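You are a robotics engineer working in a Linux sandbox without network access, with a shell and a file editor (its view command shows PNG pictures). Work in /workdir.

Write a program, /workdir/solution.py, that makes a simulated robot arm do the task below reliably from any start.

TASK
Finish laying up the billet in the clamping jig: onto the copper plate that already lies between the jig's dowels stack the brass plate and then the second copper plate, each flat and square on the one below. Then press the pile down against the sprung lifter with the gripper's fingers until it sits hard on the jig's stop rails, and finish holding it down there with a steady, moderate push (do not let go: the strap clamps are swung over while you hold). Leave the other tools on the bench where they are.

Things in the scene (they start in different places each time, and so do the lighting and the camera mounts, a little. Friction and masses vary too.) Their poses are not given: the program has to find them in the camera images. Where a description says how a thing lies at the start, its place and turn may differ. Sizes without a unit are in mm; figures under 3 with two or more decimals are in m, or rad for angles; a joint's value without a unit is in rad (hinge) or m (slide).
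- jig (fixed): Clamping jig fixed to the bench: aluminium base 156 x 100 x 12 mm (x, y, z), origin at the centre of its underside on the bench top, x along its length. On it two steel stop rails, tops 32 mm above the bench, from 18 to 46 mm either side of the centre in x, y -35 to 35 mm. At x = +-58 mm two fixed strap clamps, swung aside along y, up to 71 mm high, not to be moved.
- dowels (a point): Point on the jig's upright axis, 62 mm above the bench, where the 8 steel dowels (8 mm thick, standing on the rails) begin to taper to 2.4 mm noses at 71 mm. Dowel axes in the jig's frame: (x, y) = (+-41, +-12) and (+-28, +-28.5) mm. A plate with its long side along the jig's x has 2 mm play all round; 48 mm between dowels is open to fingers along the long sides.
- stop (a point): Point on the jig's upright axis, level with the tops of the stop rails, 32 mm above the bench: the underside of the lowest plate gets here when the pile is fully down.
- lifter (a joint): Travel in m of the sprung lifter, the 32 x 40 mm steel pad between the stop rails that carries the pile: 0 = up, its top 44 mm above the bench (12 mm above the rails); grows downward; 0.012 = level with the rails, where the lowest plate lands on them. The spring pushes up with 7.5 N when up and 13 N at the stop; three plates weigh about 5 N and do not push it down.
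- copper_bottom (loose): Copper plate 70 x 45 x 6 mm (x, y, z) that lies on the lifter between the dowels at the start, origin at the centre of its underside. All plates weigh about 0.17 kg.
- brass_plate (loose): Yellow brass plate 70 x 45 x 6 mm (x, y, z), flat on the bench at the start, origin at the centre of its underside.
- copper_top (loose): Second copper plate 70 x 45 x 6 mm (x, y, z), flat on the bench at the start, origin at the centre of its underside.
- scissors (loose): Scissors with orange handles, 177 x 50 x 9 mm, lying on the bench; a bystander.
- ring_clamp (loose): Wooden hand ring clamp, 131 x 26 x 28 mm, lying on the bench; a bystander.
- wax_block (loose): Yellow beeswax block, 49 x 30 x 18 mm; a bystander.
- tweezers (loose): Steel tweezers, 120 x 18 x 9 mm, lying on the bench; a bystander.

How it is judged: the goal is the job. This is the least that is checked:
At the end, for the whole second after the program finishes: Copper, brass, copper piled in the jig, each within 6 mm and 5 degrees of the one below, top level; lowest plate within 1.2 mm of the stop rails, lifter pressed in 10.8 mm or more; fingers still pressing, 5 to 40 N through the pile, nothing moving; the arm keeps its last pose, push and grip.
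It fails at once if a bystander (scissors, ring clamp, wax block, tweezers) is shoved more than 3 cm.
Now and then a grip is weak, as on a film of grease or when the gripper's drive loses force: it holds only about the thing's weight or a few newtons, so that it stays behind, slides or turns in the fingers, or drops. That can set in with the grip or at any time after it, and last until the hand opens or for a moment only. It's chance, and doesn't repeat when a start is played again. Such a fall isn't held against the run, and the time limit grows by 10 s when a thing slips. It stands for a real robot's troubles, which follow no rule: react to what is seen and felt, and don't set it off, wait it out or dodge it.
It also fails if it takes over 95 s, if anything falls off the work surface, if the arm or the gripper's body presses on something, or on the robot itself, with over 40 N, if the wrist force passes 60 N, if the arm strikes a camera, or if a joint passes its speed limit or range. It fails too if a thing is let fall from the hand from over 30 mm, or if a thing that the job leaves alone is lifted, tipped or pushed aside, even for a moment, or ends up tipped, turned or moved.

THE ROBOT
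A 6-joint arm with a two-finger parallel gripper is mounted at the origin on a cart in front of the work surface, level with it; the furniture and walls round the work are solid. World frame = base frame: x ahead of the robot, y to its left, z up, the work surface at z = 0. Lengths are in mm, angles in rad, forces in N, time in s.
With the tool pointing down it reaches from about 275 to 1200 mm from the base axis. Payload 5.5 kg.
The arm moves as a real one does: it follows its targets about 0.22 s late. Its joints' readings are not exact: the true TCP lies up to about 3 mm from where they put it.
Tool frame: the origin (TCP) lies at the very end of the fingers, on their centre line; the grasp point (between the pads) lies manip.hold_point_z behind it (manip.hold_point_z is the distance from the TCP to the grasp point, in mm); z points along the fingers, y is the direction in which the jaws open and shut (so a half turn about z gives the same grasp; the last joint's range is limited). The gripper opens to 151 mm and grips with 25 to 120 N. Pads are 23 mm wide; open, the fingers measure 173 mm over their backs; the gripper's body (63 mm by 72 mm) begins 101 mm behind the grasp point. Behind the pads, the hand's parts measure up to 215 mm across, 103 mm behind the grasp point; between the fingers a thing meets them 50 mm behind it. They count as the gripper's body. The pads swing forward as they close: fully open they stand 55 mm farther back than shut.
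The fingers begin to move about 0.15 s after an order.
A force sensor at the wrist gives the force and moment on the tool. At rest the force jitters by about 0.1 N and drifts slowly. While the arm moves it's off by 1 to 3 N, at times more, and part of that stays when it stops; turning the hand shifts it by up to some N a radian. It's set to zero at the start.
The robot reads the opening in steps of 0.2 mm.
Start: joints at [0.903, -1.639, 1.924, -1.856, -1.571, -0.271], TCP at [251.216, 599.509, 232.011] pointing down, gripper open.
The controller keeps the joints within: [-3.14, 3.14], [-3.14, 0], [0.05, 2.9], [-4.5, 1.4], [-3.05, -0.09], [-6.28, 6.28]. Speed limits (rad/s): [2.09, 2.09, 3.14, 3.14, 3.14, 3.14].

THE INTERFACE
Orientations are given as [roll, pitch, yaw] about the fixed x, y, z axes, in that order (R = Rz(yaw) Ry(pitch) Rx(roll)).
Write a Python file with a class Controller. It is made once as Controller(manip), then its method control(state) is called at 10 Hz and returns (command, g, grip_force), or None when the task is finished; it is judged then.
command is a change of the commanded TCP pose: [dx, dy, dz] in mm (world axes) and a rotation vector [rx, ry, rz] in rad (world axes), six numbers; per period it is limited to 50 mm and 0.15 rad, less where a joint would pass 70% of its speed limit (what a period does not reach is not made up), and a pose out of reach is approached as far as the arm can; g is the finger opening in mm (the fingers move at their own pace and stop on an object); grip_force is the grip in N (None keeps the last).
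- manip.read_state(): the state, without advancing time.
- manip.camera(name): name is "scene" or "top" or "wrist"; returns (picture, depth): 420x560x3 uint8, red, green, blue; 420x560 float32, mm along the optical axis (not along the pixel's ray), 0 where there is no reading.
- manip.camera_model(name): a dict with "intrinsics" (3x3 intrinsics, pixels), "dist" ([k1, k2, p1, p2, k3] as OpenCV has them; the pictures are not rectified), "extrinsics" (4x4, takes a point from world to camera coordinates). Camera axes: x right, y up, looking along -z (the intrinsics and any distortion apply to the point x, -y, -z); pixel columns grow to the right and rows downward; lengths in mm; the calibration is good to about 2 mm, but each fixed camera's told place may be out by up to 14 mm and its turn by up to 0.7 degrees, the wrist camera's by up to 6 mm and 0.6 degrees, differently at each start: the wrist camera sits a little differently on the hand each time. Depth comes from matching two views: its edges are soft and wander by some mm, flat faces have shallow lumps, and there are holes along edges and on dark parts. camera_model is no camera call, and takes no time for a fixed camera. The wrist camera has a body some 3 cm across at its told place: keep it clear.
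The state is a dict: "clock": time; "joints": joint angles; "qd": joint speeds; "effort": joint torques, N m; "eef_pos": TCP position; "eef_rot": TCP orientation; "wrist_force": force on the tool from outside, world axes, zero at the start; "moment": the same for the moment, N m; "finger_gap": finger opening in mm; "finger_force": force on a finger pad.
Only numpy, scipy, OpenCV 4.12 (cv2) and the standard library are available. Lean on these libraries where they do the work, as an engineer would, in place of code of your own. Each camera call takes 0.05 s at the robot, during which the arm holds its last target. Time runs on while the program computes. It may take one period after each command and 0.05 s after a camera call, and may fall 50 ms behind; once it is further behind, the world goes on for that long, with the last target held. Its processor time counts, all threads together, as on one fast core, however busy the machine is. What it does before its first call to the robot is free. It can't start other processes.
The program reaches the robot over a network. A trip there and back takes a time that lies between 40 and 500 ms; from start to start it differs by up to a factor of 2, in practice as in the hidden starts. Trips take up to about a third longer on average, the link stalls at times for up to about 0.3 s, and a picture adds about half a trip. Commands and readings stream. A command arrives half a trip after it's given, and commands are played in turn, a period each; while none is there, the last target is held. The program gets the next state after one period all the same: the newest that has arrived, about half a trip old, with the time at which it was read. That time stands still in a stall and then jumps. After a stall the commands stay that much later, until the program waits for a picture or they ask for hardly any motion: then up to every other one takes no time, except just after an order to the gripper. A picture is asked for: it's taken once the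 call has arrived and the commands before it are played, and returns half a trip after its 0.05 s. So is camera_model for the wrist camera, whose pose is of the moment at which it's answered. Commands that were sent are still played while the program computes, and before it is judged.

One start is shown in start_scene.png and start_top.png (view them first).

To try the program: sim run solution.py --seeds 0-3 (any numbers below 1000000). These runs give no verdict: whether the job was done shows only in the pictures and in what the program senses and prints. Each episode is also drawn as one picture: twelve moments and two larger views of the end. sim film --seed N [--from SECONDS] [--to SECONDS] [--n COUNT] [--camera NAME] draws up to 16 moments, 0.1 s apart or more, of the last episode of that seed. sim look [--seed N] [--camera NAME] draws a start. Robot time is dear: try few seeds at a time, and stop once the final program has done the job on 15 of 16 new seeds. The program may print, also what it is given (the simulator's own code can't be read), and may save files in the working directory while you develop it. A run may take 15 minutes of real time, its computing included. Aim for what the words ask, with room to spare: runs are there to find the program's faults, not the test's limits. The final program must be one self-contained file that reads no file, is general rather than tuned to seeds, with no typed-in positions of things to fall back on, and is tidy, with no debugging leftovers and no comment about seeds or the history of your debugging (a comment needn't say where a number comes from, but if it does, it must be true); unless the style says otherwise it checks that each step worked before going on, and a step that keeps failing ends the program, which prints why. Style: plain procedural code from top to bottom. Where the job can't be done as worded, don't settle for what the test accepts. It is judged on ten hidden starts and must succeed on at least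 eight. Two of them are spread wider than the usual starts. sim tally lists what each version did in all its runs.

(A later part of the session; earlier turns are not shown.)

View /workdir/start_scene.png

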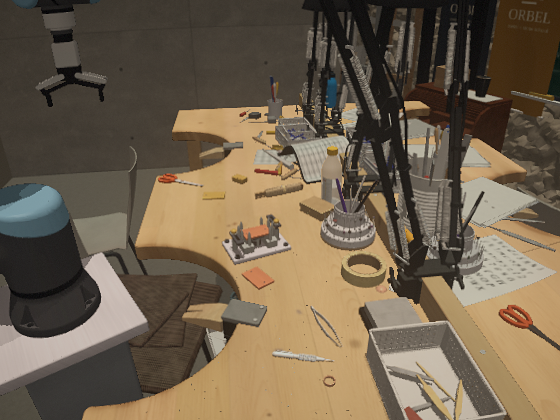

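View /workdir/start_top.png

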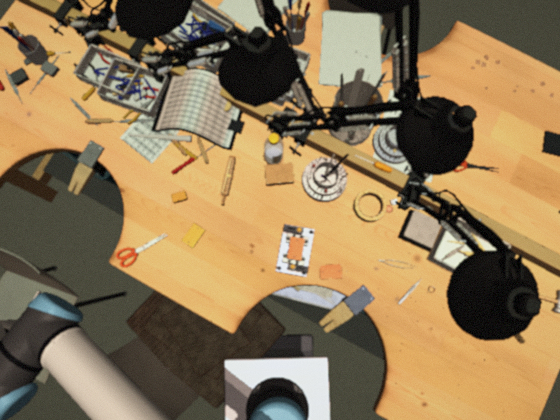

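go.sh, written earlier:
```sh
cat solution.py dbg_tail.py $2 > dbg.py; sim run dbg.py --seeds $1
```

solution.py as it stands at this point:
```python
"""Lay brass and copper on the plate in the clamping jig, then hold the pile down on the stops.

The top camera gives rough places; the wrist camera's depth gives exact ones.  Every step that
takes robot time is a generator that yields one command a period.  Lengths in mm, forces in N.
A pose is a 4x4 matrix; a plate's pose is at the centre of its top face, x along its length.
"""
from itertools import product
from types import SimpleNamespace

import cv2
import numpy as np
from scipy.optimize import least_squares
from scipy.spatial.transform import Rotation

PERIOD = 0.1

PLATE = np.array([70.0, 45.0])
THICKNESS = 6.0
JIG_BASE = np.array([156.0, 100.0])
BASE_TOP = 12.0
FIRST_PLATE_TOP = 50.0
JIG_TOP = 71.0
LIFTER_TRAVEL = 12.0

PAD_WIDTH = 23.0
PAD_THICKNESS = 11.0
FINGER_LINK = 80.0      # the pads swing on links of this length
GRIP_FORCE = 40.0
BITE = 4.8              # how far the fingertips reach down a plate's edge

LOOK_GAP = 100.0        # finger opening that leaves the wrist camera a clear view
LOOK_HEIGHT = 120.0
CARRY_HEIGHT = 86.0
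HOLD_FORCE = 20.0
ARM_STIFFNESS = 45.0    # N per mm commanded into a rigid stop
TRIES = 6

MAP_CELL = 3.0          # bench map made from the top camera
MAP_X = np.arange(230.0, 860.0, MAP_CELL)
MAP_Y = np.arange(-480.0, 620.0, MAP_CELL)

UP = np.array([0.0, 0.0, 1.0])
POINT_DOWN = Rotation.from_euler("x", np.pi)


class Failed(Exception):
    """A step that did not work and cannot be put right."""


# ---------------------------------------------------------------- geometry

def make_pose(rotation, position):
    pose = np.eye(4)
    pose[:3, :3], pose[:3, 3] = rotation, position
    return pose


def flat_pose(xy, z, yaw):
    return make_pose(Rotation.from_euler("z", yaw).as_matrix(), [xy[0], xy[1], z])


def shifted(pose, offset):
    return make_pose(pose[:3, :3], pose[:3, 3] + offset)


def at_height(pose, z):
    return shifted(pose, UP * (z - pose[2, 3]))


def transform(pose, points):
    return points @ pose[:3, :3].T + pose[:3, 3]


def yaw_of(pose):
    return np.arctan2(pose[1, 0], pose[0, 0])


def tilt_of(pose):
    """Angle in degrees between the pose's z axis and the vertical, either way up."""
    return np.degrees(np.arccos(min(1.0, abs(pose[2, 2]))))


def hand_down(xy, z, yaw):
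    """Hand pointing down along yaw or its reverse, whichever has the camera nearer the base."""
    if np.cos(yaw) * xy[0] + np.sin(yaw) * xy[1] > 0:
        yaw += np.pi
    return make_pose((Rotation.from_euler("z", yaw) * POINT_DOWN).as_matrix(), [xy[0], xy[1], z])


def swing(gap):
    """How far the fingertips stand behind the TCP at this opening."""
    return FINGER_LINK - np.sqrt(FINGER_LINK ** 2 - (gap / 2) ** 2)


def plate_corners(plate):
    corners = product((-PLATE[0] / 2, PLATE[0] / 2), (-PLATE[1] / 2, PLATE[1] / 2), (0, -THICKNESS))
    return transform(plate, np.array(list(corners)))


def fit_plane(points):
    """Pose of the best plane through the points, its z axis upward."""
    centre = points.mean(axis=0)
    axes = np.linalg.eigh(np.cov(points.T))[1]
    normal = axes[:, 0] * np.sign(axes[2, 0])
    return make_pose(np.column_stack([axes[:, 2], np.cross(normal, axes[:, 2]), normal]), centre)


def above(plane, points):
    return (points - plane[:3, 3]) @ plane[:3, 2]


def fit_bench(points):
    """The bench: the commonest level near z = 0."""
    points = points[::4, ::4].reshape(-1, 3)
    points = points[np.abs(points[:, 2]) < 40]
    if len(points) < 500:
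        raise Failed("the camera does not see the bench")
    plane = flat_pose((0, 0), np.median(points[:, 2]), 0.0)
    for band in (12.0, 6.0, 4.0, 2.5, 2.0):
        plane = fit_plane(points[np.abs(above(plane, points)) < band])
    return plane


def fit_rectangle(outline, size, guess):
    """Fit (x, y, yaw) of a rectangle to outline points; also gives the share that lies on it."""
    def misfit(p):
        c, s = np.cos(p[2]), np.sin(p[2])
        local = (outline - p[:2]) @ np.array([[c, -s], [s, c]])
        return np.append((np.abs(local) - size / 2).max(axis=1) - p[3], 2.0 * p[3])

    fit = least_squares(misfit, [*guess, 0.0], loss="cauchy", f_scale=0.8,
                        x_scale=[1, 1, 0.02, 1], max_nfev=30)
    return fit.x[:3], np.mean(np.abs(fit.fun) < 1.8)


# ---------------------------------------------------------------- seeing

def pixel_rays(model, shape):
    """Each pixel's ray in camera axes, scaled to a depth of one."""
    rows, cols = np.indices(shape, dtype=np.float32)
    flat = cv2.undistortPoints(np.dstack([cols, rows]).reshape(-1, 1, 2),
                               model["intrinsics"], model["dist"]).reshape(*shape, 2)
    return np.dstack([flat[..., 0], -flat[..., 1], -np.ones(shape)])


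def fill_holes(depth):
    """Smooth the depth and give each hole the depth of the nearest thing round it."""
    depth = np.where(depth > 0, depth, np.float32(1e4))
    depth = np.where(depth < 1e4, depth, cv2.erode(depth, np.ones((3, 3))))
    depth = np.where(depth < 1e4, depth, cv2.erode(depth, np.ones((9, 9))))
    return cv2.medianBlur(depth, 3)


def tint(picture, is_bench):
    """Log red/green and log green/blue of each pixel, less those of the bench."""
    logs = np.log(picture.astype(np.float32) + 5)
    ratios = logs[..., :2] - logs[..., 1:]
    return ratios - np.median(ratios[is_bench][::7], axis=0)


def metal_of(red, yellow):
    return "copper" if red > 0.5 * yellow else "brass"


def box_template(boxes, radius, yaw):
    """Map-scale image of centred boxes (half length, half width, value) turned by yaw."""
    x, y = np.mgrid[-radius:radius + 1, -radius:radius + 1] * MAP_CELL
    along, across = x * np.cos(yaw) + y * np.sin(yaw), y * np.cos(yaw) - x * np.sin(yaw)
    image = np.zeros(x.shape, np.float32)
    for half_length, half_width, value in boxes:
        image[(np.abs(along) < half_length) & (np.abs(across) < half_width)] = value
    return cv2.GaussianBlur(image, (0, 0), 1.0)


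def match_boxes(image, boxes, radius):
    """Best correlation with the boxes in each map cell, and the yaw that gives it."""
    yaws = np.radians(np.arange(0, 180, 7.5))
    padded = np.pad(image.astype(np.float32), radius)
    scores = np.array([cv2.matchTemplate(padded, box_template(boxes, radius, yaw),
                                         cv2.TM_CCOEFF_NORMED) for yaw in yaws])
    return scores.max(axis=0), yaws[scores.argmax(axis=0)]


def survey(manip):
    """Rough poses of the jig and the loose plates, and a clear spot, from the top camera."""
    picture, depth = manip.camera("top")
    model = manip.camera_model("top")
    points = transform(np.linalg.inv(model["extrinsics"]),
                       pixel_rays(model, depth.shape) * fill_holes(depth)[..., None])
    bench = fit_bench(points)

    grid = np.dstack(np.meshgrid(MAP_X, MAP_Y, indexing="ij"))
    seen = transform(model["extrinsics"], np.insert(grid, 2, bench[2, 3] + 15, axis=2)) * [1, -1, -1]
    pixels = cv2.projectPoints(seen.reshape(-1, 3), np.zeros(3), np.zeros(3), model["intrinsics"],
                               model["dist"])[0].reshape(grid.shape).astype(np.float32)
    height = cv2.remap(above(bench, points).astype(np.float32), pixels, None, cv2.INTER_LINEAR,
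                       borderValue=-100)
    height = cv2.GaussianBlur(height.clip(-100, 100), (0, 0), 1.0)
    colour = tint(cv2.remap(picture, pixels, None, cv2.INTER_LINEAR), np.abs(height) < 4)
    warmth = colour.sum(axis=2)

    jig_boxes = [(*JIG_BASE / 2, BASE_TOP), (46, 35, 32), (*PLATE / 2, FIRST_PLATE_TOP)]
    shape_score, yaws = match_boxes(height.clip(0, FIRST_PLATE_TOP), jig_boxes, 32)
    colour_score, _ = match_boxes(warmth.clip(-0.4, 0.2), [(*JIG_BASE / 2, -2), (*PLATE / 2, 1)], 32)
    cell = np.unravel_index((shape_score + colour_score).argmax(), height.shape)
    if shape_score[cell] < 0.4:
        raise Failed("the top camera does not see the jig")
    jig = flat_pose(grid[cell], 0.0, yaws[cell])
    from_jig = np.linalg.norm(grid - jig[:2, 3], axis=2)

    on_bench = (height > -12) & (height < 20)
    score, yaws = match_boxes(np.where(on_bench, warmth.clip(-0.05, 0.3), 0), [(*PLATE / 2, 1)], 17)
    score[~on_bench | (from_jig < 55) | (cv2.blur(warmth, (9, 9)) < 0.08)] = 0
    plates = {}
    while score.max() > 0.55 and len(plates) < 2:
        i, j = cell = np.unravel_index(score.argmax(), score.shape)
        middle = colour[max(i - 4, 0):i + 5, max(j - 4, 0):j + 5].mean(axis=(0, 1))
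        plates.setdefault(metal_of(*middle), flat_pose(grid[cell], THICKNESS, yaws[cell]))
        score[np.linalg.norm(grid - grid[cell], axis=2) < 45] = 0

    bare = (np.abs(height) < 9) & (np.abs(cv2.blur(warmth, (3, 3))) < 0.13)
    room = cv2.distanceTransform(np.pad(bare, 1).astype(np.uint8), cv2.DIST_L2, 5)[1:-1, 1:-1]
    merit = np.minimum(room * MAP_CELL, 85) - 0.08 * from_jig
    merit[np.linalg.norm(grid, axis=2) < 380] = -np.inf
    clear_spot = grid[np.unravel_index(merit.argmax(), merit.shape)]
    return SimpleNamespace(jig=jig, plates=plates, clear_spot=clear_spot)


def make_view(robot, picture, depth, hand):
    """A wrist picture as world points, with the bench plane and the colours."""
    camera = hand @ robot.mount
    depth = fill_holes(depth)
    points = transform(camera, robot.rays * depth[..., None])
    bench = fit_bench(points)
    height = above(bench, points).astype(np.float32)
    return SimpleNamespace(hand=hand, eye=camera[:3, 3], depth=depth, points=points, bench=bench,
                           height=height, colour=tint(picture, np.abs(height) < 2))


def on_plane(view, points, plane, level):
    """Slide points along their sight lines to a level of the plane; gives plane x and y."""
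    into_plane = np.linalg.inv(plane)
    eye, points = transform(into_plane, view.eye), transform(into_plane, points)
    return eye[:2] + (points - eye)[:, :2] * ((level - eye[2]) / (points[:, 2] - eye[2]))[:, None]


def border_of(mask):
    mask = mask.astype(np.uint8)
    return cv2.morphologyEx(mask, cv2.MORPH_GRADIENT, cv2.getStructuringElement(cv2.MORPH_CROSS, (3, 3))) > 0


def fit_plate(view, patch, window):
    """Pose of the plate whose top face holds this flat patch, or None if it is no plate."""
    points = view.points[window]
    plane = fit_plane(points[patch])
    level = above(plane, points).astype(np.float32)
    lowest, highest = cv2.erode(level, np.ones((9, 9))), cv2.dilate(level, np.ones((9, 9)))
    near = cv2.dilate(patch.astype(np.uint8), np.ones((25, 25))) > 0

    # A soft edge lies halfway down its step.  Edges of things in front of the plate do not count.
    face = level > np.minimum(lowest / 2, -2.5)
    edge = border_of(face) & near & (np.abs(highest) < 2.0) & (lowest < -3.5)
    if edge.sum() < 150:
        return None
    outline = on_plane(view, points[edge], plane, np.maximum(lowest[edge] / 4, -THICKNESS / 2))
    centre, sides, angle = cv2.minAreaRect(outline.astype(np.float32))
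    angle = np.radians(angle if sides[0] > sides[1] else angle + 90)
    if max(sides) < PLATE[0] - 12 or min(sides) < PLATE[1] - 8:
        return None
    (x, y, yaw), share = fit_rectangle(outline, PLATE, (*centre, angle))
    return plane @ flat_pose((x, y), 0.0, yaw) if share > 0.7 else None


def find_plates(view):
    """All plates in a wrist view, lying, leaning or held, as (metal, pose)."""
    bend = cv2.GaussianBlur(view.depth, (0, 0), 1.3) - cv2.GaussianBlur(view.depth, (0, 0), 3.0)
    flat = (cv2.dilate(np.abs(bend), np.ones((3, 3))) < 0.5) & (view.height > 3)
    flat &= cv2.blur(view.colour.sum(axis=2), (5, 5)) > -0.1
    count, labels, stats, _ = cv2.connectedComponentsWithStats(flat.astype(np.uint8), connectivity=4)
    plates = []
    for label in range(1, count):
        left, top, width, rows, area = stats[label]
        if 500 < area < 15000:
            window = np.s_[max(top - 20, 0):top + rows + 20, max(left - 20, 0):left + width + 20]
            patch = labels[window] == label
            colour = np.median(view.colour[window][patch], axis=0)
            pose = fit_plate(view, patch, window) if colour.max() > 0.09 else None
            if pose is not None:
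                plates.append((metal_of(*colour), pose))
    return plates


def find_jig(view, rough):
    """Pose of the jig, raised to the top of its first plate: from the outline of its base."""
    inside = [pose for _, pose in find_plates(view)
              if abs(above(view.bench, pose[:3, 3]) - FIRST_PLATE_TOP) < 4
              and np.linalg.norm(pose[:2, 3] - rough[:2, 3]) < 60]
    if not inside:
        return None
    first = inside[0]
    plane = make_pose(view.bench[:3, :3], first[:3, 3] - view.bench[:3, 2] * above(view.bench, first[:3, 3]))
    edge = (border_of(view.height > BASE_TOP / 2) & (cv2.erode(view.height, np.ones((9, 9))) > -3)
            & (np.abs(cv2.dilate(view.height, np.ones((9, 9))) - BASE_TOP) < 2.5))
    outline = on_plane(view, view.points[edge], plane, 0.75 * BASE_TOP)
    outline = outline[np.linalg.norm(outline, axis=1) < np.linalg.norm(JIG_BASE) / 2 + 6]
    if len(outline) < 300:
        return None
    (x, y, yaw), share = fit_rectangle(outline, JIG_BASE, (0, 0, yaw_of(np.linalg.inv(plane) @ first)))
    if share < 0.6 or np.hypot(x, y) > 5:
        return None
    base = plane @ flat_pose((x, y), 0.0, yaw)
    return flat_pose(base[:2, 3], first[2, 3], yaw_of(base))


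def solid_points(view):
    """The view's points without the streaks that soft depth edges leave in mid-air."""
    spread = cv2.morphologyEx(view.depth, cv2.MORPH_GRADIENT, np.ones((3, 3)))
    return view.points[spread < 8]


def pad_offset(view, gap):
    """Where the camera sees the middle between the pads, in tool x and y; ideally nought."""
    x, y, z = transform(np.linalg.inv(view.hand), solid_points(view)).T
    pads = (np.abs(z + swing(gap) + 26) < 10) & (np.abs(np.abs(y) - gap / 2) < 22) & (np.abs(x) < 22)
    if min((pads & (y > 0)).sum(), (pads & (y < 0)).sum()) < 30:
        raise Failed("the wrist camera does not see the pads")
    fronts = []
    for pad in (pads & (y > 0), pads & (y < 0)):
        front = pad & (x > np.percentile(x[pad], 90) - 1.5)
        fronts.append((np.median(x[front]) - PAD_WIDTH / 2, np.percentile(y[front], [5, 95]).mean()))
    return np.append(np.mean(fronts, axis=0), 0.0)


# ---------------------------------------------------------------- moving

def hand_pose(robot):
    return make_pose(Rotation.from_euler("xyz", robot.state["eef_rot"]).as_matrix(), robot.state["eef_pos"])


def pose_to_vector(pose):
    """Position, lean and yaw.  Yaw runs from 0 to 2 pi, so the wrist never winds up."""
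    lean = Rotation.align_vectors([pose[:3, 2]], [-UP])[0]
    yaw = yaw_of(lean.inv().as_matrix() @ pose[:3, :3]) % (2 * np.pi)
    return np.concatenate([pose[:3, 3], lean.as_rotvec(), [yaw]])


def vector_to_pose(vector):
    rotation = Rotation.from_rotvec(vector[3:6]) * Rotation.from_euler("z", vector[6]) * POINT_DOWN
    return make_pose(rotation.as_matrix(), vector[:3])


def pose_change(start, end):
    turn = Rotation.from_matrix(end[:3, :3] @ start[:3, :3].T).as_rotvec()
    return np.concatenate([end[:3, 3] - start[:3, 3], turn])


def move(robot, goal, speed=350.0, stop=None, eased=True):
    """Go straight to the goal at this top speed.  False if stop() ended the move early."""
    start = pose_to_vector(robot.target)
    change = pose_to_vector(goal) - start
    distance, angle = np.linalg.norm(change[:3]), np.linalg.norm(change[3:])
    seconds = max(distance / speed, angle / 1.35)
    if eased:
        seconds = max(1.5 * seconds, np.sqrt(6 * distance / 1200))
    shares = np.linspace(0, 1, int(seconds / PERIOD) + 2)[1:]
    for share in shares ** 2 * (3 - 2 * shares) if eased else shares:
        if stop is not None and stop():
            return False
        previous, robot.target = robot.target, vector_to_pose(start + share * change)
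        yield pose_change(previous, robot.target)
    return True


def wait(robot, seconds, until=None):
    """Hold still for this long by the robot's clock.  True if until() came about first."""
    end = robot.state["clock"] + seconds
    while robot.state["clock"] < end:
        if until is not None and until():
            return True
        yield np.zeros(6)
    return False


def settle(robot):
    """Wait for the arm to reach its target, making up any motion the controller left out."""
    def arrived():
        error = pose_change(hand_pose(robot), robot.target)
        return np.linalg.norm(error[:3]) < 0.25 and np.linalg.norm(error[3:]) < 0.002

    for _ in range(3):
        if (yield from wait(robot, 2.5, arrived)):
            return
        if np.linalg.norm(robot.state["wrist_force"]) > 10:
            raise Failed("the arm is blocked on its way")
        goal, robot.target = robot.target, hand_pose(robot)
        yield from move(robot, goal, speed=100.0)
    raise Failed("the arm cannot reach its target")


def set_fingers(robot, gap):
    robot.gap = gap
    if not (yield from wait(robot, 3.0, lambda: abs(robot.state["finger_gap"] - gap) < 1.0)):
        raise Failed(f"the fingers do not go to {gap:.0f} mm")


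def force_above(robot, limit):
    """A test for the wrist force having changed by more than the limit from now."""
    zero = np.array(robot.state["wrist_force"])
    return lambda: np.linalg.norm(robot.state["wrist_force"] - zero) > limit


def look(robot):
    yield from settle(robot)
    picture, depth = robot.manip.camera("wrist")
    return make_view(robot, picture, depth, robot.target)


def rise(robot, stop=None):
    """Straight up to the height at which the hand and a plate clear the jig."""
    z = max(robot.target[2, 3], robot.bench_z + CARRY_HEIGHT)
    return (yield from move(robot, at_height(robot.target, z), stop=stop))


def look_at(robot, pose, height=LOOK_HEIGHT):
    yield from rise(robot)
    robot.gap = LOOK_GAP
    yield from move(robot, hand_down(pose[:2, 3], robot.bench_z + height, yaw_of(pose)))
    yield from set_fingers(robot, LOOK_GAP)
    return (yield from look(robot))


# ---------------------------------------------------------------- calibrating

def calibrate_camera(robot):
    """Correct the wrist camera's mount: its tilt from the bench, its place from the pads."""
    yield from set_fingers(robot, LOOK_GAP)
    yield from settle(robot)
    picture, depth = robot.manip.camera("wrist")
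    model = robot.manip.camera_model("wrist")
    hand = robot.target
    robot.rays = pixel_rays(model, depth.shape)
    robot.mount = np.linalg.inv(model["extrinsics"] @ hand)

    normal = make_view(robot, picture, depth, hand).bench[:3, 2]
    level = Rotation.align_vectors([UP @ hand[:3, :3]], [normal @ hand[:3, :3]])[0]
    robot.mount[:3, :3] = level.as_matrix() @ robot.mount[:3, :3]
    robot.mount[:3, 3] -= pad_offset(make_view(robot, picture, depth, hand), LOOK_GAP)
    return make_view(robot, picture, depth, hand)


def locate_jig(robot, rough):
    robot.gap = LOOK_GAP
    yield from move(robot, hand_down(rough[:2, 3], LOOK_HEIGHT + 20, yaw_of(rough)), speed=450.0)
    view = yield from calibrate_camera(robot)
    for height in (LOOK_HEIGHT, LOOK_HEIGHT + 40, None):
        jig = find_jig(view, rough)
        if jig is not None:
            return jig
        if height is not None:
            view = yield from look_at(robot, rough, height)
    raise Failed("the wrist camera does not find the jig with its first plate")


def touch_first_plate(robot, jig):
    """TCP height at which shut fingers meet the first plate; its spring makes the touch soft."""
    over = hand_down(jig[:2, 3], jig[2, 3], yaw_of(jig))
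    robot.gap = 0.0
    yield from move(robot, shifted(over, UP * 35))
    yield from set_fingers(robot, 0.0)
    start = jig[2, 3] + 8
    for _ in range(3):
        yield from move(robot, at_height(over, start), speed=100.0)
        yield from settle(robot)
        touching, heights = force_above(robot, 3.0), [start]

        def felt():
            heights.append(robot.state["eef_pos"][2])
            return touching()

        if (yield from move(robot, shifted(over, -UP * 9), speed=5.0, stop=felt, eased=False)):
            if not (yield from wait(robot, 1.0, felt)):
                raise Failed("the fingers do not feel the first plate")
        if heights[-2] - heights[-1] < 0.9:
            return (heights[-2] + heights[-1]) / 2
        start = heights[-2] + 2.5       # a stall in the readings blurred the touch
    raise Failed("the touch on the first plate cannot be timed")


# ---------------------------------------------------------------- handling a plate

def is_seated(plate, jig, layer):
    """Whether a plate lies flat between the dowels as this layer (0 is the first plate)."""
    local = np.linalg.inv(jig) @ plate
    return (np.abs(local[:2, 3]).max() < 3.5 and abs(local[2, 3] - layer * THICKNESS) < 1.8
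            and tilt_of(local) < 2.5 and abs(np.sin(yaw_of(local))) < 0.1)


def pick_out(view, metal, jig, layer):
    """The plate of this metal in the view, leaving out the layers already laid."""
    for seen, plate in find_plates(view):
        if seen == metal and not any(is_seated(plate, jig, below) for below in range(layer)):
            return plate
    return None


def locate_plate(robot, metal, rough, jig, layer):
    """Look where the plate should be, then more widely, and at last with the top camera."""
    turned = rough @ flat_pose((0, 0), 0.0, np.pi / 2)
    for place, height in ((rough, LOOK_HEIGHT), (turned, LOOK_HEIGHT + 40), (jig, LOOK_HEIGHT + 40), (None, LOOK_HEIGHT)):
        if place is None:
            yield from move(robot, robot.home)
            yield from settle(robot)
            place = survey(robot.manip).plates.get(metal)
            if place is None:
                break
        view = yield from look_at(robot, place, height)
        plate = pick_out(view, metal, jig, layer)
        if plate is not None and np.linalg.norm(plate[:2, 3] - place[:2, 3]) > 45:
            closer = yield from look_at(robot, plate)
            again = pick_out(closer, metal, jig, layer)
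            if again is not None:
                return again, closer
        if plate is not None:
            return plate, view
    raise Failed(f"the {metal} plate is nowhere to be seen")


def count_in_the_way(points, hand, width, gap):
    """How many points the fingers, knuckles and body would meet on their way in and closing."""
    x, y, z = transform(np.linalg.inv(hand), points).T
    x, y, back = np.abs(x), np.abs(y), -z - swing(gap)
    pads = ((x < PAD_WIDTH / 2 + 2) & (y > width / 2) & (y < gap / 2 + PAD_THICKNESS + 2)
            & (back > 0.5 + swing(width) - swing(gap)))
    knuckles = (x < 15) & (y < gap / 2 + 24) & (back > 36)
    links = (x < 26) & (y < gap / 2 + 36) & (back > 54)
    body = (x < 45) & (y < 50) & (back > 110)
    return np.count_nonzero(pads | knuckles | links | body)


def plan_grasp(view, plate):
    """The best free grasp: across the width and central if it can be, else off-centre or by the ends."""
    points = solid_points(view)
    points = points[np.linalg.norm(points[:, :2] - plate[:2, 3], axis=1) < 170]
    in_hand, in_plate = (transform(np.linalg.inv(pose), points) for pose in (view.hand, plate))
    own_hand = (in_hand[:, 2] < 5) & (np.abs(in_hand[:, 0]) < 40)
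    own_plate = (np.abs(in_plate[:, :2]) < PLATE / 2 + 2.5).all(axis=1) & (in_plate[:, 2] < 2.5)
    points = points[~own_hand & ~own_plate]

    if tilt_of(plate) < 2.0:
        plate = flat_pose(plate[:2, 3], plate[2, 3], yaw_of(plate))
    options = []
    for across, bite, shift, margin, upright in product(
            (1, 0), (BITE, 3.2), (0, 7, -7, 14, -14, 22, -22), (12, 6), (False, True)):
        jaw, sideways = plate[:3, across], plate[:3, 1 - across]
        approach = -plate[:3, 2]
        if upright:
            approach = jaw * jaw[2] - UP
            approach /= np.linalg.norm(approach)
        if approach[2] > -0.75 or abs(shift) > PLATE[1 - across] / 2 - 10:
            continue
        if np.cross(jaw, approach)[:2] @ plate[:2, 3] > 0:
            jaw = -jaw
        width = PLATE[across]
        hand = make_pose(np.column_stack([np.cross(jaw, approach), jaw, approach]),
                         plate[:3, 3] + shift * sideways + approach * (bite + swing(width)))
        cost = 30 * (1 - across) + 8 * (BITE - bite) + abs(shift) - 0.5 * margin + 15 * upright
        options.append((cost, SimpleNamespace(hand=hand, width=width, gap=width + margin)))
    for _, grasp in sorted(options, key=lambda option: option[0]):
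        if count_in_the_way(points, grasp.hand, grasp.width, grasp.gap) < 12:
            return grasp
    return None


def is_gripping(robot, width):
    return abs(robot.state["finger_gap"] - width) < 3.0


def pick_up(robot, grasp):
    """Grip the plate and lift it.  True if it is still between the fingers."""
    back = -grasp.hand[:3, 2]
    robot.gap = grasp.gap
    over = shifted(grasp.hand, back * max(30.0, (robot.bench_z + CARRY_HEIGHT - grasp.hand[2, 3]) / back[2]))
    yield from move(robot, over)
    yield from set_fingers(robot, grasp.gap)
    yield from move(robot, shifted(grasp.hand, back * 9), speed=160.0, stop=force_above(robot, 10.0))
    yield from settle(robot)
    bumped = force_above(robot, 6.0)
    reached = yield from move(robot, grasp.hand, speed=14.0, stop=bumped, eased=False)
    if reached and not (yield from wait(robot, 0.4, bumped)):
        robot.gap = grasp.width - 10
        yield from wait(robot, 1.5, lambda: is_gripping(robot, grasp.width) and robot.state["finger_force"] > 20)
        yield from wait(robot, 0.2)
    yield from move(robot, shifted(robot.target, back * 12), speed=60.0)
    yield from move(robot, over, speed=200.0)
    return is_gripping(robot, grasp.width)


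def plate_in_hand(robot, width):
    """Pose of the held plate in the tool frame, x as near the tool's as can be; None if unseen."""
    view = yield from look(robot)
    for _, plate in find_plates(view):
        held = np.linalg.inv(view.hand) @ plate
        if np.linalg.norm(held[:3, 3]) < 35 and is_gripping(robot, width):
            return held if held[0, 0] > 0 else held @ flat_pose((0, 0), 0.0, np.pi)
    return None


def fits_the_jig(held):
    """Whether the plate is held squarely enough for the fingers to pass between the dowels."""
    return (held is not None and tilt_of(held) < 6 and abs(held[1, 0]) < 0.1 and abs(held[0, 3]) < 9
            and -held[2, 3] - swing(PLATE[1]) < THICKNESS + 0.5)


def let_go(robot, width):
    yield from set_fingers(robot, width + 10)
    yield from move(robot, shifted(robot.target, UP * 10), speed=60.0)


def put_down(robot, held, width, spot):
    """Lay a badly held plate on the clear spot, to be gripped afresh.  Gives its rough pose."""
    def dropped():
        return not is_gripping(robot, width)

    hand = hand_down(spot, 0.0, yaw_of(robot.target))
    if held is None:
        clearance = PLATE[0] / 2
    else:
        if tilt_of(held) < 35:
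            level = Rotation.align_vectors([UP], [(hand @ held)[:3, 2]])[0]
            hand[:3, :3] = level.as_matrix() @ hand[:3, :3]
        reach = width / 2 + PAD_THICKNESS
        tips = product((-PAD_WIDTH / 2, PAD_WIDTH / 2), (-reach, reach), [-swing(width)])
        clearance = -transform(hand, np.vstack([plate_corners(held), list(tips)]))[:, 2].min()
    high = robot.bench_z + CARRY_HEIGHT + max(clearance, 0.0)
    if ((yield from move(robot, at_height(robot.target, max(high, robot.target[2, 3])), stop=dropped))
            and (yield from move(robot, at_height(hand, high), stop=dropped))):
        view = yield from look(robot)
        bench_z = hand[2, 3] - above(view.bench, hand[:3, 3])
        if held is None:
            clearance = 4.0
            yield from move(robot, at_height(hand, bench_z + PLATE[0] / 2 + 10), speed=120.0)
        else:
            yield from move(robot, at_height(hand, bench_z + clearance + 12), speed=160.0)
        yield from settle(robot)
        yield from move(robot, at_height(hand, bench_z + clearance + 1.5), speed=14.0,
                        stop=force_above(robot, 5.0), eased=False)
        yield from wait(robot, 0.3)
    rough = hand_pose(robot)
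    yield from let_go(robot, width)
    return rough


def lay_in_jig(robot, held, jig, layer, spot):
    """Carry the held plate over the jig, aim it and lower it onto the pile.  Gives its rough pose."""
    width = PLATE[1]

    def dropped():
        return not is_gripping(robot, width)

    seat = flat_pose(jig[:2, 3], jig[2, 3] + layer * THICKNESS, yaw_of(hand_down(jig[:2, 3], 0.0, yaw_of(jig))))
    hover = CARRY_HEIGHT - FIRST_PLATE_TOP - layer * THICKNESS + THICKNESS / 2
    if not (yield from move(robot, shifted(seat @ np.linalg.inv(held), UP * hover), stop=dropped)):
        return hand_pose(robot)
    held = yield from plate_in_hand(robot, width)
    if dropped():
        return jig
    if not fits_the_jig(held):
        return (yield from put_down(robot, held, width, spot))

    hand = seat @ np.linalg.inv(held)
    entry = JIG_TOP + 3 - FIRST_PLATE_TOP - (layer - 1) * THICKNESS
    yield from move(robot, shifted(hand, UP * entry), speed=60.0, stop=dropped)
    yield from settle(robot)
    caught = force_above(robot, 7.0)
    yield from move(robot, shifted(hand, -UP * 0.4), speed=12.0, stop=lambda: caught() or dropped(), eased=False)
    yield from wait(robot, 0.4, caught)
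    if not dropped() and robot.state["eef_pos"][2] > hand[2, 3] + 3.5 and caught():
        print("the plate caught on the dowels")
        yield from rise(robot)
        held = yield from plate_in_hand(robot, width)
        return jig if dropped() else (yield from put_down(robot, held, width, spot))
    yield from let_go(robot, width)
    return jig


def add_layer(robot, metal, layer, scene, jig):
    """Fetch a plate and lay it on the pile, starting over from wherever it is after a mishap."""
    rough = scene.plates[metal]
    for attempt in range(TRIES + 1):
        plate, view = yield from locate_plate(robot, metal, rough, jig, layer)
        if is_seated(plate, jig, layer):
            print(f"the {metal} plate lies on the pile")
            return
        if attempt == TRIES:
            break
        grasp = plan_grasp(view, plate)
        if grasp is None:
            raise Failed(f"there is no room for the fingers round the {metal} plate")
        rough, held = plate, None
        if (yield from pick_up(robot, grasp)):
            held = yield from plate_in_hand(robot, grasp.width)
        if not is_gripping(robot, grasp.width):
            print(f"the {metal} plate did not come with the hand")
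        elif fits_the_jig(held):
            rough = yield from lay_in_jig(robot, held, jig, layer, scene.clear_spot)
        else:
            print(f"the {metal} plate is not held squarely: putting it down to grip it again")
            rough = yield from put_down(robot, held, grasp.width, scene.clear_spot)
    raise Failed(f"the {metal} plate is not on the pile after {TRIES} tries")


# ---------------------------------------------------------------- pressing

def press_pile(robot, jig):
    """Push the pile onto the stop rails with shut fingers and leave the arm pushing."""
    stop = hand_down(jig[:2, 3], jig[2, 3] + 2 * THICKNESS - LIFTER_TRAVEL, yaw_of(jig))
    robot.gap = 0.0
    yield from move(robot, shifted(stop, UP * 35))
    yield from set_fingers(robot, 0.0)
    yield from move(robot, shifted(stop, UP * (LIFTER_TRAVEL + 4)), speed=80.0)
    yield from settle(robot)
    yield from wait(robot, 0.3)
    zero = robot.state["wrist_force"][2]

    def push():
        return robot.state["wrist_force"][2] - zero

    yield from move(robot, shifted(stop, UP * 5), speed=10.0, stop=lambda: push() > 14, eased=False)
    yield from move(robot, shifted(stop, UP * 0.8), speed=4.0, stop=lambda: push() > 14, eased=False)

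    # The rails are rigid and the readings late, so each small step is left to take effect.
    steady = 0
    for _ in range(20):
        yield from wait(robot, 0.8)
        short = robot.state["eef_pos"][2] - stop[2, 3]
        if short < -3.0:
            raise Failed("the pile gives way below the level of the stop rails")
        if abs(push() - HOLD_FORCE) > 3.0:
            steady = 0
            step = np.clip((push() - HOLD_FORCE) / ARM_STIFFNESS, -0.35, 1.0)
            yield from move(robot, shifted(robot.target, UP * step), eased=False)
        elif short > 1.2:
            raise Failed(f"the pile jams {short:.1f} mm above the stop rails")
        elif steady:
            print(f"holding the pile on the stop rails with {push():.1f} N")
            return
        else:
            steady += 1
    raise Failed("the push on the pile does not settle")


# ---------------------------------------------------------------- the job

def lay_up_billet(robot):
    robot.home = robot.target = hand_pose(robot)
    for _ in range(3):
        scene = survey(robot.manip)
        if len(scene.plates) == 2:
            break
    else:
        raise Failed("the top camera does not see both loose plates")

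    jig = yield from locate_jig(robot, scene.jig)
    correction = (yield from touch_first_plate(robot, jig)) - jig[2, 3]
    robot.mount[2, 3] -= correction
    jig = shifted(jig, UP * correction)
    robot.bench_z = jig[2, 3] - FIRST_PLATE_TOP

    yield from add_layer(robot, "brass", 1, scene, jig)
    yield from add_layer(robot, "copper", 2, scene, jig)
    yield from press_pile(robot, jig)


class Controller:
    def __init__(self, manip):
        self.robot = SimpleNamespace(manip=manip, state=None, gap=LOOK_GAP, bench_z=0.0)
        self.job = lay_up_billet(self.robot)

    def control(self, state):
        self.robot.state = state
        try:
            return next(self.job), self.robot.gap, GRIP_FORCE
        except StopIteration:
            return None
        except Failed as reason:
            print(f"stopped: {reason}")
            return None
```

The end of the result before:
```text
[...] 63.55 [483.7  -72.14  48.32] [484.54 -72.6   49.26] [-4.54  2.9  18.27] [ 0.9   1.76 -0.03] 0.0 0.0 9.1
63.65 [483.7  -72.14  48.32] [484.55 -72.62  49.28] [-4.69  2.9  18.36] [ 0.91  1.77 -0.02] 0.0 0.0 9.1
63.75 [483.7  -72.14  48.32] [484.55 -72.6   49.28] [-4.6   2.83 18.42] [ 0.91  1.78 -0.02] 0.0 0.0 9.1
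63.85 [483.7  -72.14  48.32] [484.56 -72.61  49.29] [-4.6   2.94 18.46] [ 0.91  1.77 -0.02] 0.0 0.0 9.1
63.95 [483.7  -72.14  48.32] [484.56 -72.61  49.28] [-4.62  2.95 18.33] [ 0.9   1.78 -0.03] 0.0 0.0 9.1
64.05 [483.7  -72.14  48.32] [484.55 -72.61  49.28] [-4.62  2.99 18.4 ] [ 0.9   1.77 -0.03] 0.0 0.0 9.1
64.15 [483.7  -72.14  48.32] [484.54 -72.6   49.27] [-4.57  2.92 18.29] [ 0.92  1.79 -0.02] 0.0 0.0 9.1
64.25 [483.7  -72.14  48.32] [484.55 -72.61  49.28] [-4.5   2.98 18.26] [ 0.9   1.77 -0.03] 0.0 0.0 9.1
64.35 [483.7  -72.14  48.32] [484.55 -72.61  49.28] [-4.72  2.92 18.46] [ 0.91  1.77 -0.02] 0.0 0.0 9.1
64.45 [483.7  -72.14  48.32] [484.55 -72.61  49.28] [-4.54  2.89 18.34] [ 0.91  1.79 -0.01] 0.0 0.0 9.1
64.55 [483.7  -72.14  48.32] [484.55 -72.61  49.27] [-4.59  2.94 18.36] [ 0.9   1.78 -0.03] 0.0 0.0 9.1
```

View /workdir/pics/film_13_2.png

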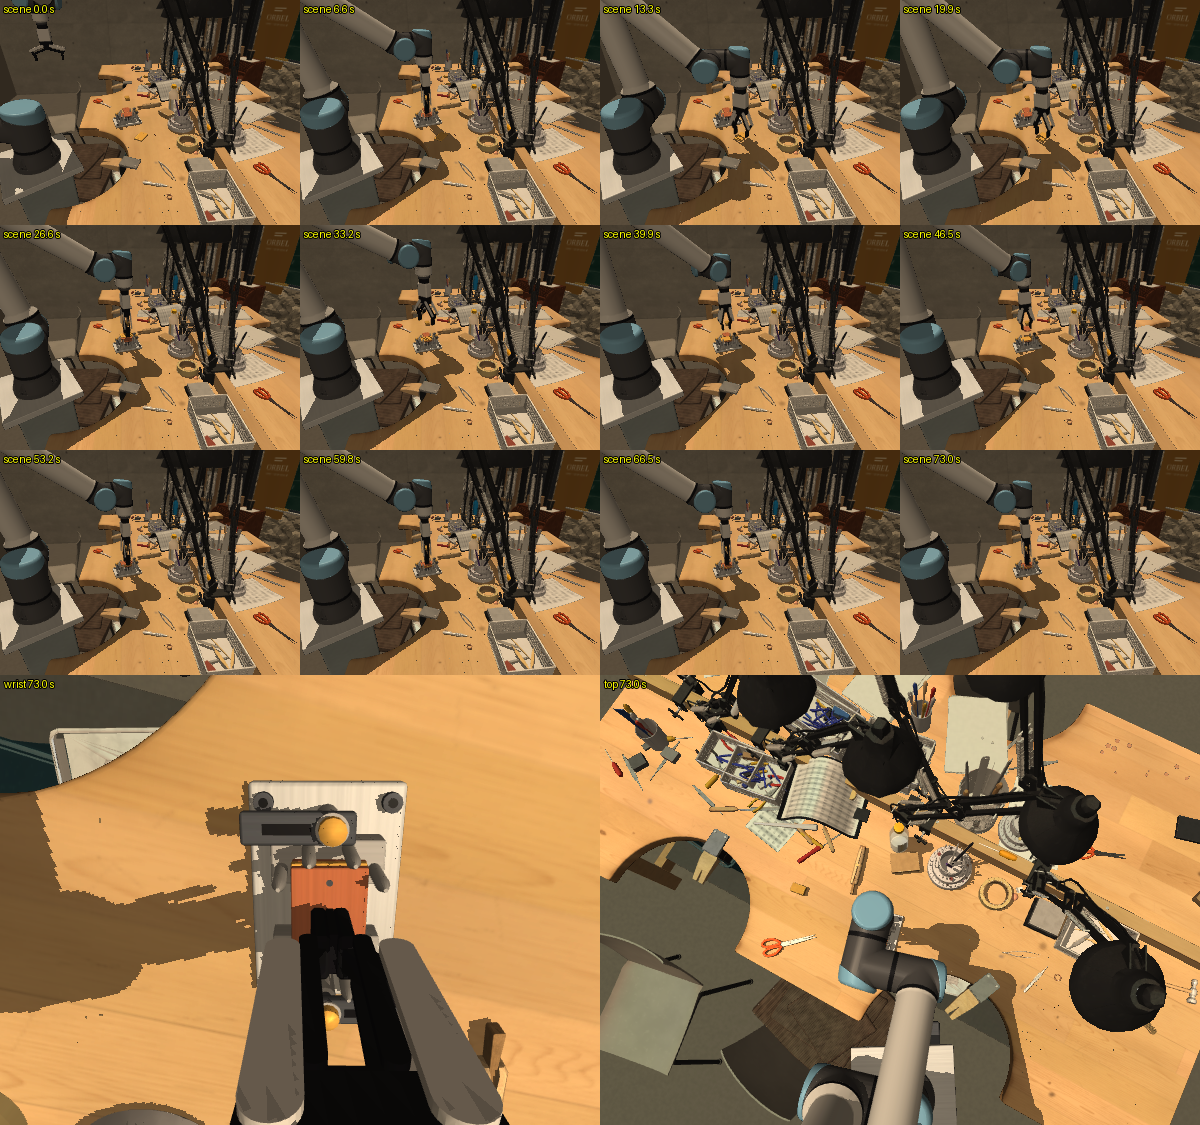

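```bash
cd /workdir; python3 - <<'E'
s=open('solution.py').read()
def rep(a,b):
    global s
    assert s.count(a)==1,a
    s=s.replace(a,b)
rep("""    seconds = max(distance / speed, angle / 1.35)
""","""    base_turn = np.arctan2(goal[1, 3], goal[0, 3]) - np.arctan2(start[1], start[0])
    seconds = max(distance / speed, angle / 1.35, abs(change[6] - base_turn) / 1.8)
""")
rep("""    return abs(robot.state["finger_gap"] - width) < 3.0
""","""    return width - 5.0 < robot.state["finger_gap"] < width + 2.0


def is_firm(robot, width):
    return is_gripping(robot, width) and robot.state["finger_force"] > 0.6 * GRIP_FORCE
""")
rep("""lambda: is_gripping(robot, grasp.width) and robot.state["finger_force"] > 20)""","lambda: is_firm(robot, grasp.width))")
rep("""        elif fits_the_jig(held):""","""        elif fits_the_jig(held) and is_firm(robot, grasp.width):""")
rep("is not held squarely: putting","is not held well: putting")
rep("""        if tilt_of(held) < 35:
            level = Rotation.align_vectors([UP], [(hand @ held)[:3, 2]])[0]
            hand[:3, :3] = level.as_matrix() @ hand[:3, :3]
""","""        level = Rotation.align_vectors([UP], [(hand @ held)[:3, 2]])[0]
        level = level ** min(1.0, MAX_LEAN / max(level.magnitude(), 1e-6))
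        hand[:3, :3] = level.as_matrix() @ hand[:3, :3]
""")
rep("approach[2] > -0.75 or","-approach[2] < np.cos(MAX_LEAN) or")
rep("""HOLD_FORCE = 20.0
ARM_STIFFNESS = 45.0    # N per mm commanded into a rigid stop
""","""MAX_LEAN = 0.7          # rad, of the hand from the vertical
HOLD_FORCE = 20.0
ARM_STIFFNESS = 30.0    # N per mm commanded into a rigid stop, roughly
""")
a=s.index("    yield from move(robot, shifted(stop, UP * 5), speed=10.0");b=s.index("# ---------------------------------------------------------------- the job")
s=s[:a]+'''    def too_hard():
        return push() > 14

    if (yield from move(robot, shifted(stop, UP * 4), speed=10.0, stop=too_hard, eased=False)):
        yield from move(robot, shifted(stop, UP * 0.2), speed=3.0, stop=too_hard, eased=False)

    # The rails are rigid and the readings late, so each small step is left to take effect.
    steady = False
    for _ in range(20):
        yield from wait(robot, 0.8)
        short = robot.state["eef_pos"][2] - stop[2, 3]
        if short < -3.0:
            raise Failed("the pile gives way below the level of the stop rails")
        if abs(push() - HOLD_FORCE) > 4.0:
            steady = False
            step = np.clip((push() - HOLD_FORCE) / ARM_STIFFNESS, -0.45, 1.0)
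            yield from move(robot, shifted(robot.target, UP * step), eased=False)
        elif short > 1.2:
            raise Failed(f"the pile jams {short:.1f} mm above the stop rails")
        elif steady:
            print(f"holding the pile on the stop rails with {push():.1f} N")
            return
        else:
            steady = True
    raise Failed("the push on the pile does not settle")


'''+s[b:]
rep("""    robot.bench_z = jig[2, 3] - FIRST_PLATE_TOP
""","""    robot.bench_z = jig[2, 3] - FIRST_PLATE_TOP

    map_error = (jig - scene.jig)[:3, 3]
    scene.plates = {metal: shifted(pose, map_error) for metal, pose in scene.plates.items()}
    scene.clear_spot = scene.clear_spot + map_error[:2]
""")
rep("speed=450.0","speed=420.0")
open('solution.py','w').write(s)
E
cat > inj.py <<'E'
_lay=lay_in_jig
INJ=dict(on=False,done=0,open=False)
rng=np.random.default_rng(os.getpid())
def lay_in_jig(robot,held,jig,layer,spot):
    if INJ['done']<layer: INJ.update(on=True,jig=jig,d=rng.uniform(25,110),done=layer)
    r=yield from _lay(robot,held,jig,layer,spot)
    INJ.update(on=False,open=False)
    return r
_C2=Controller
class Controller(_C2):
    def control(s,st):
        r=_C2.control(s,st)
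        if r is None: return r
        if INJ['on'] and np.linalg.norm((s.robot.target-INJ['jig'])[:2,3])<INJ['d']:
            INJ.update(on=False,open=True);print(T(),'INJECT',INJ['d'])
        return (r[0],52,r[2]) if INJ['open'] else r
E
sh go.sh 10-13 inj.py
```

```text
seed 10: ran (72.49 s, 0.31 s of it while the program computed)
  peaks (forces smoothed over 0.04 s; joint_speed as a share of its limit): {'wrist_N': 16.47, 'joint_speed': 0.61}
  printed:
      3.7 locate_jig [511.31 -46.03  47.15] yaw -14.2 tilt 0.0 mount [ 100.75  -12.15 -223.75] | Fxy 1.9 Fz 1.9
      7.7 touch_first_plate 2.27 | Fxy 0.7 Fz 0.5
     11.3 locate_plate brass [579.73 261.69   4.69] yaw -66.1 tilt 0.6 h 5.90 | Fxy 2.4 Fz 0.2
     16.5 pick_up True w 45 gap 57 now 42.4 ff 41 | Fxy 2.1 Fz 6.6
     17.3 plate_in_hand [ 0.37 -0.03 -7.32] yaw 1.1 tilt 0.5 | Fxy 0.7 Fz 0.6
     19.0 INJECT 99.49970605473149
     19.4 lay_in_jig  | Fxy 1.1 Fz 0.5
     20.9 locate_plate brass [531.41  52.21   5.1 ] yaw 26.7 tilt 0.1 h 5.88 | Fxy 2.5 Fz 1.3
     25.9 pick_up True w 45 gap 57 now 42.4 ff 41 | Fxy 1.2 Fz 8.4
     26.8 plate_in_hand [-0.09  0.02 -7.31] yaw 0.5 tilt 0.2 | Fxy 1.6 Fz 1.7
     28.6 plate_in_hand [-0.23  0.05 -7.33] yaw 0.2 tilt 0.3 | Fxy 1.0 Fz 0.0
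     32.7 lay_in_jig  | Fxy 1.9 Fz 5.5
     34.4 locate_plate brass [511.54 -45.81  55.47] yaw -12.9 tilt 0.2 h 56.01 INJIG [-0.17 -0.28  6.05] yaw 1.3 tilt 0.2 | Fxy 0.6 Fz 0.8
    the brass plate lies on the pile
     36.5 locate_plate copper [ 418.7  -224.83    5.46] yaw 1.9 tilt 0.1 h 5.85 | Fxy 1.4 Fz 0.4
     41.6 pick_up True w 45 gap 57 now 42.4 ff 41 | Fxy 1.2 Fz 8.1
     42.4 plate_in_hand [-0.15  0.07 -7.32] yaw 0.6 tilt 0.4 | Fxy 1.2 Fz 1.2
     43.4 INJECT 26.061219144554528
     44.4 plate_in_hand None | Fxy 1.0 Fz 0.7
     44.4 lay_in_jig  | Fxy 1.6 Fz 2.4
     47.8 locate_plate copper [ 422.78 -165.01    5.66] yaw 13.9 tilt 0.0 h 5.96 | Fxy 1.6 Fz 1.1
     52.9 pick_up True w 45 gap 57 now 42.4 ff 41 | Fxy 1.3 Fz 7.6
     53.7 plate_in_hand [-0.16 -0.07 -7.27] yaw 1.1 tilt 0.3 | Fxy 0.7 Fz 0.2
     55.6 plate_in_hand [-0.18  0.14 -7.28] yaw 1.0 tilt 0.3 | Fxy 1.5 Fz 0.3
     59.3 lay_in_jig  | Fxy 2.1 Fz 4.3
     60.9 locate_plate copper [510.79 -45.13  61.44] yaw -13.2 tilt 0.1 h 62.03 INJIG [ 0.72 -0.75 12.02] yaw 1.0 tilt 0.1 | Fxy 0.6 Fz 0.8
    the copper plate lies on the pile
    holding the pile on the stop rails with 16.2 N
     71.1 press_pile dz -0.28 F [-2.52  0.81 16.29] | Fxy 3.0 Fz 16.4
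    d/r1308.pkl
seed 11: ran (89.39 s, 0.32 s of it while the program computed)
  peaks (forces smoothed over 0.04 s; joint_speed as a share of its limit): {'wrist_N': 16.77, 'joint_speed': 0.58}
  printed:
      3.5 locate_jig [539.12  50.11  49.49] yaw -19.5 tilt 0.0 mount [ 101.51  -15.65 -223.72] | Fxy 2.7 Fz 1.6
      8.0 touch_first_plate -0.25 | Fxy 0.7 Fz 0.4
     10.2 locate_plate brass [524.65 232.77   4.96] yaw -40.9 tilt 0.4 h 5.93 | Fxy 2.7 Fz 0.0
     15.3 pick_up True w 45 gap 57 now 42.4 ff 41 | Fxy 10.8 Fz 30.5
     16.4 plate_in_hand [-0.52  0.1  -6.77] yaw 1.6 tilt 0.3 | Fxy 0.7 Fz 2.0
     17.3 INJECT 39.71295064361273
     18.4 plate_in_hand None | Fxy 2.1 Fz 0.5
     18.4 lay_in_jig  | Fxy 2.1 Fz 2.6
     22.0 locate_plate brass [592.73 211.62   4.68] yaw -62.8 tilt 0.3 h 5.92 | Fxy 1.6 Fz 1.0
     27.1 pick_up True w 45 gap 57 now 42.4 ff 41 | Fxy 1.2 Fz 6.2
     28.2 plate_in_hand [-0.15  0.12 -6.79] yaw 0.8 tilt 0.4 | Fxy 1.2 Fz 0.0
     30.2 plate_in_hand [-0.1   0.37 -6.83] yaw 0.5 tilt 0.4 | Fxy 1.4 Fz 1.0
     34.5 lay_in_jig  | Fxy 2.2 Fz 2.2
     36.1 locate_plate brass [538.69  50.74  55.02] yaw -19.5 tilt 0.5 h 55.80 INJIG [ 0.62 -0.45  5.79] yaw -0.1 tilt 0.5 | Fxy 0.5 Fz 0.5
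    the brass plate lies on the pile
     38.8 locate_plate copper [ 496.96 -334.85    4.82] yaw -24.6 tilt 0.3 h 5.80 | Fxy 1.8 Fz 1.3
     44.1 pick_up True w 45 gap 57 now 42.4 ff 41 | Fxy 0.8 Fz 7.2
     45.0 plate_in_hand [-0.2   0.15 -6.75] yaw 0.7 tilt 0.1 | Fxy 0.7 Fz 2.1
     46.4 INJECT 95.47656683037567
     46.8 lay_in_jig  | Fxy 1.3 Fz 1.3
     48.4 locate_plate copper [529.36 -30.23   5.19] yaw -19.4 tilt 0.2 h 5.92 | Fxy 2.4 Fz 1.2
     55.0 pick_up True w 70 gap 82 now 67.8 ff 44 | Fxy 1.5 Fz 7.5
     55.9 plate_in_hand [ -0.7    0.52 -11.5 ] yaw 89.6 tilt 0.6 | Fxy 0.9 Fz 1.1
    the copper plate is not held well: putting it down to grip it again
     61.0 put_down [496.97 -81.82  -4.42] yaw 70.6 tilt 0.6 | Fxy 1.4 Fz 1.7
     62.9 locate_plate copper [497.07 -80.64   5.34] yaw -20.0 tilt 0.7 h 5.92 | Fxy 0.9 Fz 1.4
     69.4 pick_up True w 45 gap 57 now 42.4 ff 41 | Fxy 1.3 Fz 8.0
     70.3 plate_in_hand [-1.38  0.2  -6.7 ] yaw 1.1 tilt 0.1 | Fxy 1.2 Fz 0.5
     72.2 plate_in_hand [-1.42  0.33 -6.72] yaw 0.5 tilt 0.1 | Fxy 1.4 Fz 0.0
     76.1 lay_in_jig  | Fxy 1.6 Fz 1.7
     77.7 locate_plate copper [538.66  50.64  61.04] yaw -18.8 tilt 0.3 h 61.82 INJIG [ 0.61 -0.35 11.81] yaw 0.6 tilt 0.3 | Fxy 0.7 Fz 0.9
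    the copper plate lies on the pile
    holding the pile on the stop rails with 16.3 N
     88.0 press_pile dz -0.24 F [-3.    0.7  16.66] | Fxy 3.0 Fz 16.7
    d/r1310.pkl
seed 12: ran (75.65 s, 0.3 s of it while the program computed)
  peaks (forces smoothed over 0.04 s; joint_speed as a share of its limit): {'wrist_N': 17.68, 'joint_speed': 0.58}
  printed:
      3.5 locate_jig [562.02  40.19  54.06] yaw -13.3 tilt 0.0 mount [  94.52  -15.44 -223.74] | Fxy 2.1 Fz 1.1
      9.0 touch_first_plate -5.06 | Fxy 0.8 Fz 1.1
     11.3 locate_plate brass [463.12 255.37   5.17] yaw -18.7 tilt 0.0 h 5.98 | Fxy 3.7 Fz 0.0
     16.7 pick_up True w 45 gap 57 now 42.4 ff 41 | Fxy 1.3 Fz 8.2
     17.5 plate_in_hand [-0.51 -0.2  -6.9 ] yaw 0.9 tilt 0.2 | Fxy 0.7 Fz 2.1
     18.5 INJECT 41.000153829047505
     19.5 plate_in_hand None | Fxy 1.8 Fz 0.2
     19.5 lay_in_jig  | Fxy 1.9 Fz 2.0
     23.0 locate_plate brass [572.17 144.03   4.85] yaw -41.5 tilt 0.5 h 5.97 | Fxy 1.2 Fz 0.9
     28.2 pick_up True w 45 gap 57 now 42.4 ff 41 | Fxy 1.4 Fz 7.8
     29.0 plate_in_hand [-0.5  -0.13 -6.88] yaw 1.1 tilt 0.1 | Fxy 0.6 Fz 2.0
     30.9 plate_in_hand [-0.51 -0.14 -6.88] yaw 0.7 tilt 0.2 | Fxy 1.4 Fz 0.6
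     35.2 lay_in_jig  | Fxy 1.5 Fz 2.1
     36.8 locate_plate brass [561.62  40.47  54.97] yaw -13.4 tilt 0.1 h 55.92 INJIG [-0.45  0.18  5.98] yaw -0.1 tilt 0.1 | Fxy 0.7 Fz 1.1
    the brass plate lies on the pile
     39.2 locate_plate copper [ 478.58 -230.91    5.2 ] yaw -36.0 tilt 0.3 h 5.95 | Fxy 1.5 Fz 1.0
     44.3 pick_up True w 45 gap 57 now 42.4 ff 41 | Fxy 1.2 Fz 8.4
     45.1 plate_in_hand [-0.3  -0.2  -6.78] yaw 0.4 tilt 0.0 | Fxy 0.5 Fz 1.6
     46.4 INJECT 26.823362720508484
     47.4 plate_in_hand None | Fxy 0.9 Fz 0.7
     47.4 lay_in_jig  | Fxy 2.0 Fz 2.7
     50.8 locate_plate copper [525.42 -74.75   5.18] yaw 7.0 tilt 0.4 h 5.99 | Fxy 1.7 Fz 0.9
     56.0 pick_up True w 45 gap 57 now 42.4 ff 41 | Fxy 1.5 Fz 8.2
     56.8 plate_in_hand [ 0.08 -0.15 -6.82] yaw 0.8 tilt 0.2 | Fxy 0.9 Fz 0.4
     58.6 plate_in_hand [ 0.07 -0.11 -6.82] yaw 0.4 tilt 0.2 | Fxy 0.8 Fz 0.0
     62.3 lay_in_jig  | Fxy 1.8 Fz 1.8
     63.9 locate_plate copper [561.77  40.6   61.01] yaw -12.9 tilt 0.1 h 61.95 INJIG [-0.34  0.35 12.01] yaw 0.4 tilt 0.1 | Fxy 0.6 Fz 1.0
    the copper plate lies on the pile
    holding the pile on the stop rails with 17.2 N
     74.2 press_pile dz -0.11 F [-3.94  0.95 17.33] | Fxy 4.3 Fz 17.3
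    d/r1312.pkl
seed 13: stopped at 95.01 s: out of time (95.01 s, 0.38 s of it while the program computed)
  peaks (forces smoothed over 0.04 s; joint_speed as a share of its limit): {'wrist_N': 12.59, 'joint_speed': 0.57}
  printed:
      3.5 locate_jig [568.9   67.82  54.26] yaw -10.3 tilt 0.0 mount [  97.46  -17.18 -223.75] | Fxy 2.6 Fz 1.4
      9.2 touch_first_plate -5.07 | Fxy 0.9 Fz 0.8
     11.6 locate_plate brass [653.39 234.81   4.68] yaw 5.2 tilt 0.2 h 5.79 | Fxy 2.2 Fz 0.3
     16.7 pick_up True w 45 gap 57 now 42.4 ff 41 | Fxy 0.9 Fz 5.9
     17.5 plate_in_hand [-0.25  0.13 -6.73] yaw 0.7 tilt 0.0 | Fxy 0.7 Fz 0.1
     18.2 INJECT 88.74006136353813
     18.5 lay_in_jig  | Fxy 1.7 Fz 0.6
     20.1 locate_plate brass [598.24 140.78   5.03] yaw -9.2 tilt 0.2 h 5.85 | Fxy 2.0 Fz 2.3
     26.9 pick_up True w 70 gap 82 now 67.6 ff 44 | Fxy 1.5 Fz 7.4
     27.9 plate_in_hand [-6.03 -0.07 -9.94] yaw 89.7 tilt 0.3 | Fxy 0.6 Fz 1.9
    the brass plate is not held well: putting it down to grip it again
     33.2 put_down [529.72 214.81  -2.84] yaw 80.8 tilt 0.3 | Fxy 1.2 Fz 1.9
     35.0 locate_plate brass [530.31 221.31   5.47] yaw -9.0 tilt 0.5 h 5.90 | Fxy 0.9 Fz 1.1
     41.6 pick_up True w 45 gap 57 now 42.2 ff 41 | Fxy 1.1 Fz 6.9
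     42.5 plate_in_hand [-1.21  0.16 -6.42] yaw 0.5 tilt 0.2 | Fxy 1.3 Fz 2.7
     44.5 plate_in_hand [-1.18  0.37 -6.43] yaw 0.2 tilt 0.3 | Fxy 2.1 Fz 0.8
     48.7 lay_in_jig  | Fxy 1.9 Fz 1.9
     50.2 locate_plate brass [568.75  68.28  55.24] yaw -9.9 tilt 0.2 h 55.73 INJIG [ 0.23 -0.43  6.04] yaw 0.4 tilt 0.2 | Fxy 0.9 Fz 0.9
    the brass plate lies on the pile
     52.3 locate_plate copper [ 480.75 -130.04    5.74] yaw -15.0 tilt 0.1 h 5.90 | Fxy 1.5 Fz 0.5
     57.4 pick_up True w 45 gap 57 now 42.2 ff 41 | Fxy 0.9 Fz 8.0
     58.2 plate_in_hand [ 0.11  0.25 -6.51] yaw 0.7 tilt 0.1 | Fxy 1.1 Fz 1.6
     59.0 INJECT 80.61653853635889
     59.3 lay_in_jig  | Fxy 2.3 Fz 0.2
     60.9 locate_plate copper [540.59  -4.67   5.57] yaw -11.6 tilt 0.3 h 5.91 | Fxy 2.0 Fz 1.3
     67.2 pick_up True w 70 gap 82 now 67.8 ff 44 | Fxy 1.1 Fz 9.5
     68.0 plate_in_hand [ -0.46   0.39 -11.22] yaw -89.9 tilt 0.4 | Fxy 0.5 Fz 0.5
    the copper plate is not held well: putting it down to grip it again
     73.7 put_down [529.71 214.81  -3.78] yaw 78.4 tilt 0.4 | Fxy 1.8 Fz 1.9
     75.5 locate_plate copper [529.46 215.61   5.48] yaw -11.0 tilt 0.4 h 5.95 | Fxy 1.0 Fz 1.5
     81.8 pick_up True w 45 gap 57 now 42.2 ff 41 | Fxy 1.2 Fz 7.2
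     82.7 plate_in_hand [-1.24  0.12 -6.45] yaw 0.4 tilt 0.0 | Fxy 1.4 Fz 1.1
     84.7 plate_in_hand [-1.18  0.49 -6.43] yaw 0.5 tilt 0.1 | Fxy 1.5 Fz 0.4
     88.5 lay_in_jig  | Fxy 2.2 Fz 1.8
     90.0 locate_plate copper [568.34  68.33  61.21] yaw -9.8 tilt 0.2 h 61.71 INJIG [ 0.64 -0.4  12.01] yaw 0.5 tilt 0.2 | Fxy 0.6 Fz 0.8
    the copper plate lies on the pile
seed 10 drawn, picture: /workdir/pics/film_17_10.png
seed 11 drawn, picture: /workdir/pics/film_17_11.png
seed 12 drawn, picture: /workdir/pics/film_17_12.png
seed 13 drawn, picture: /workdir/pics/film_17_13.png
4 run
```

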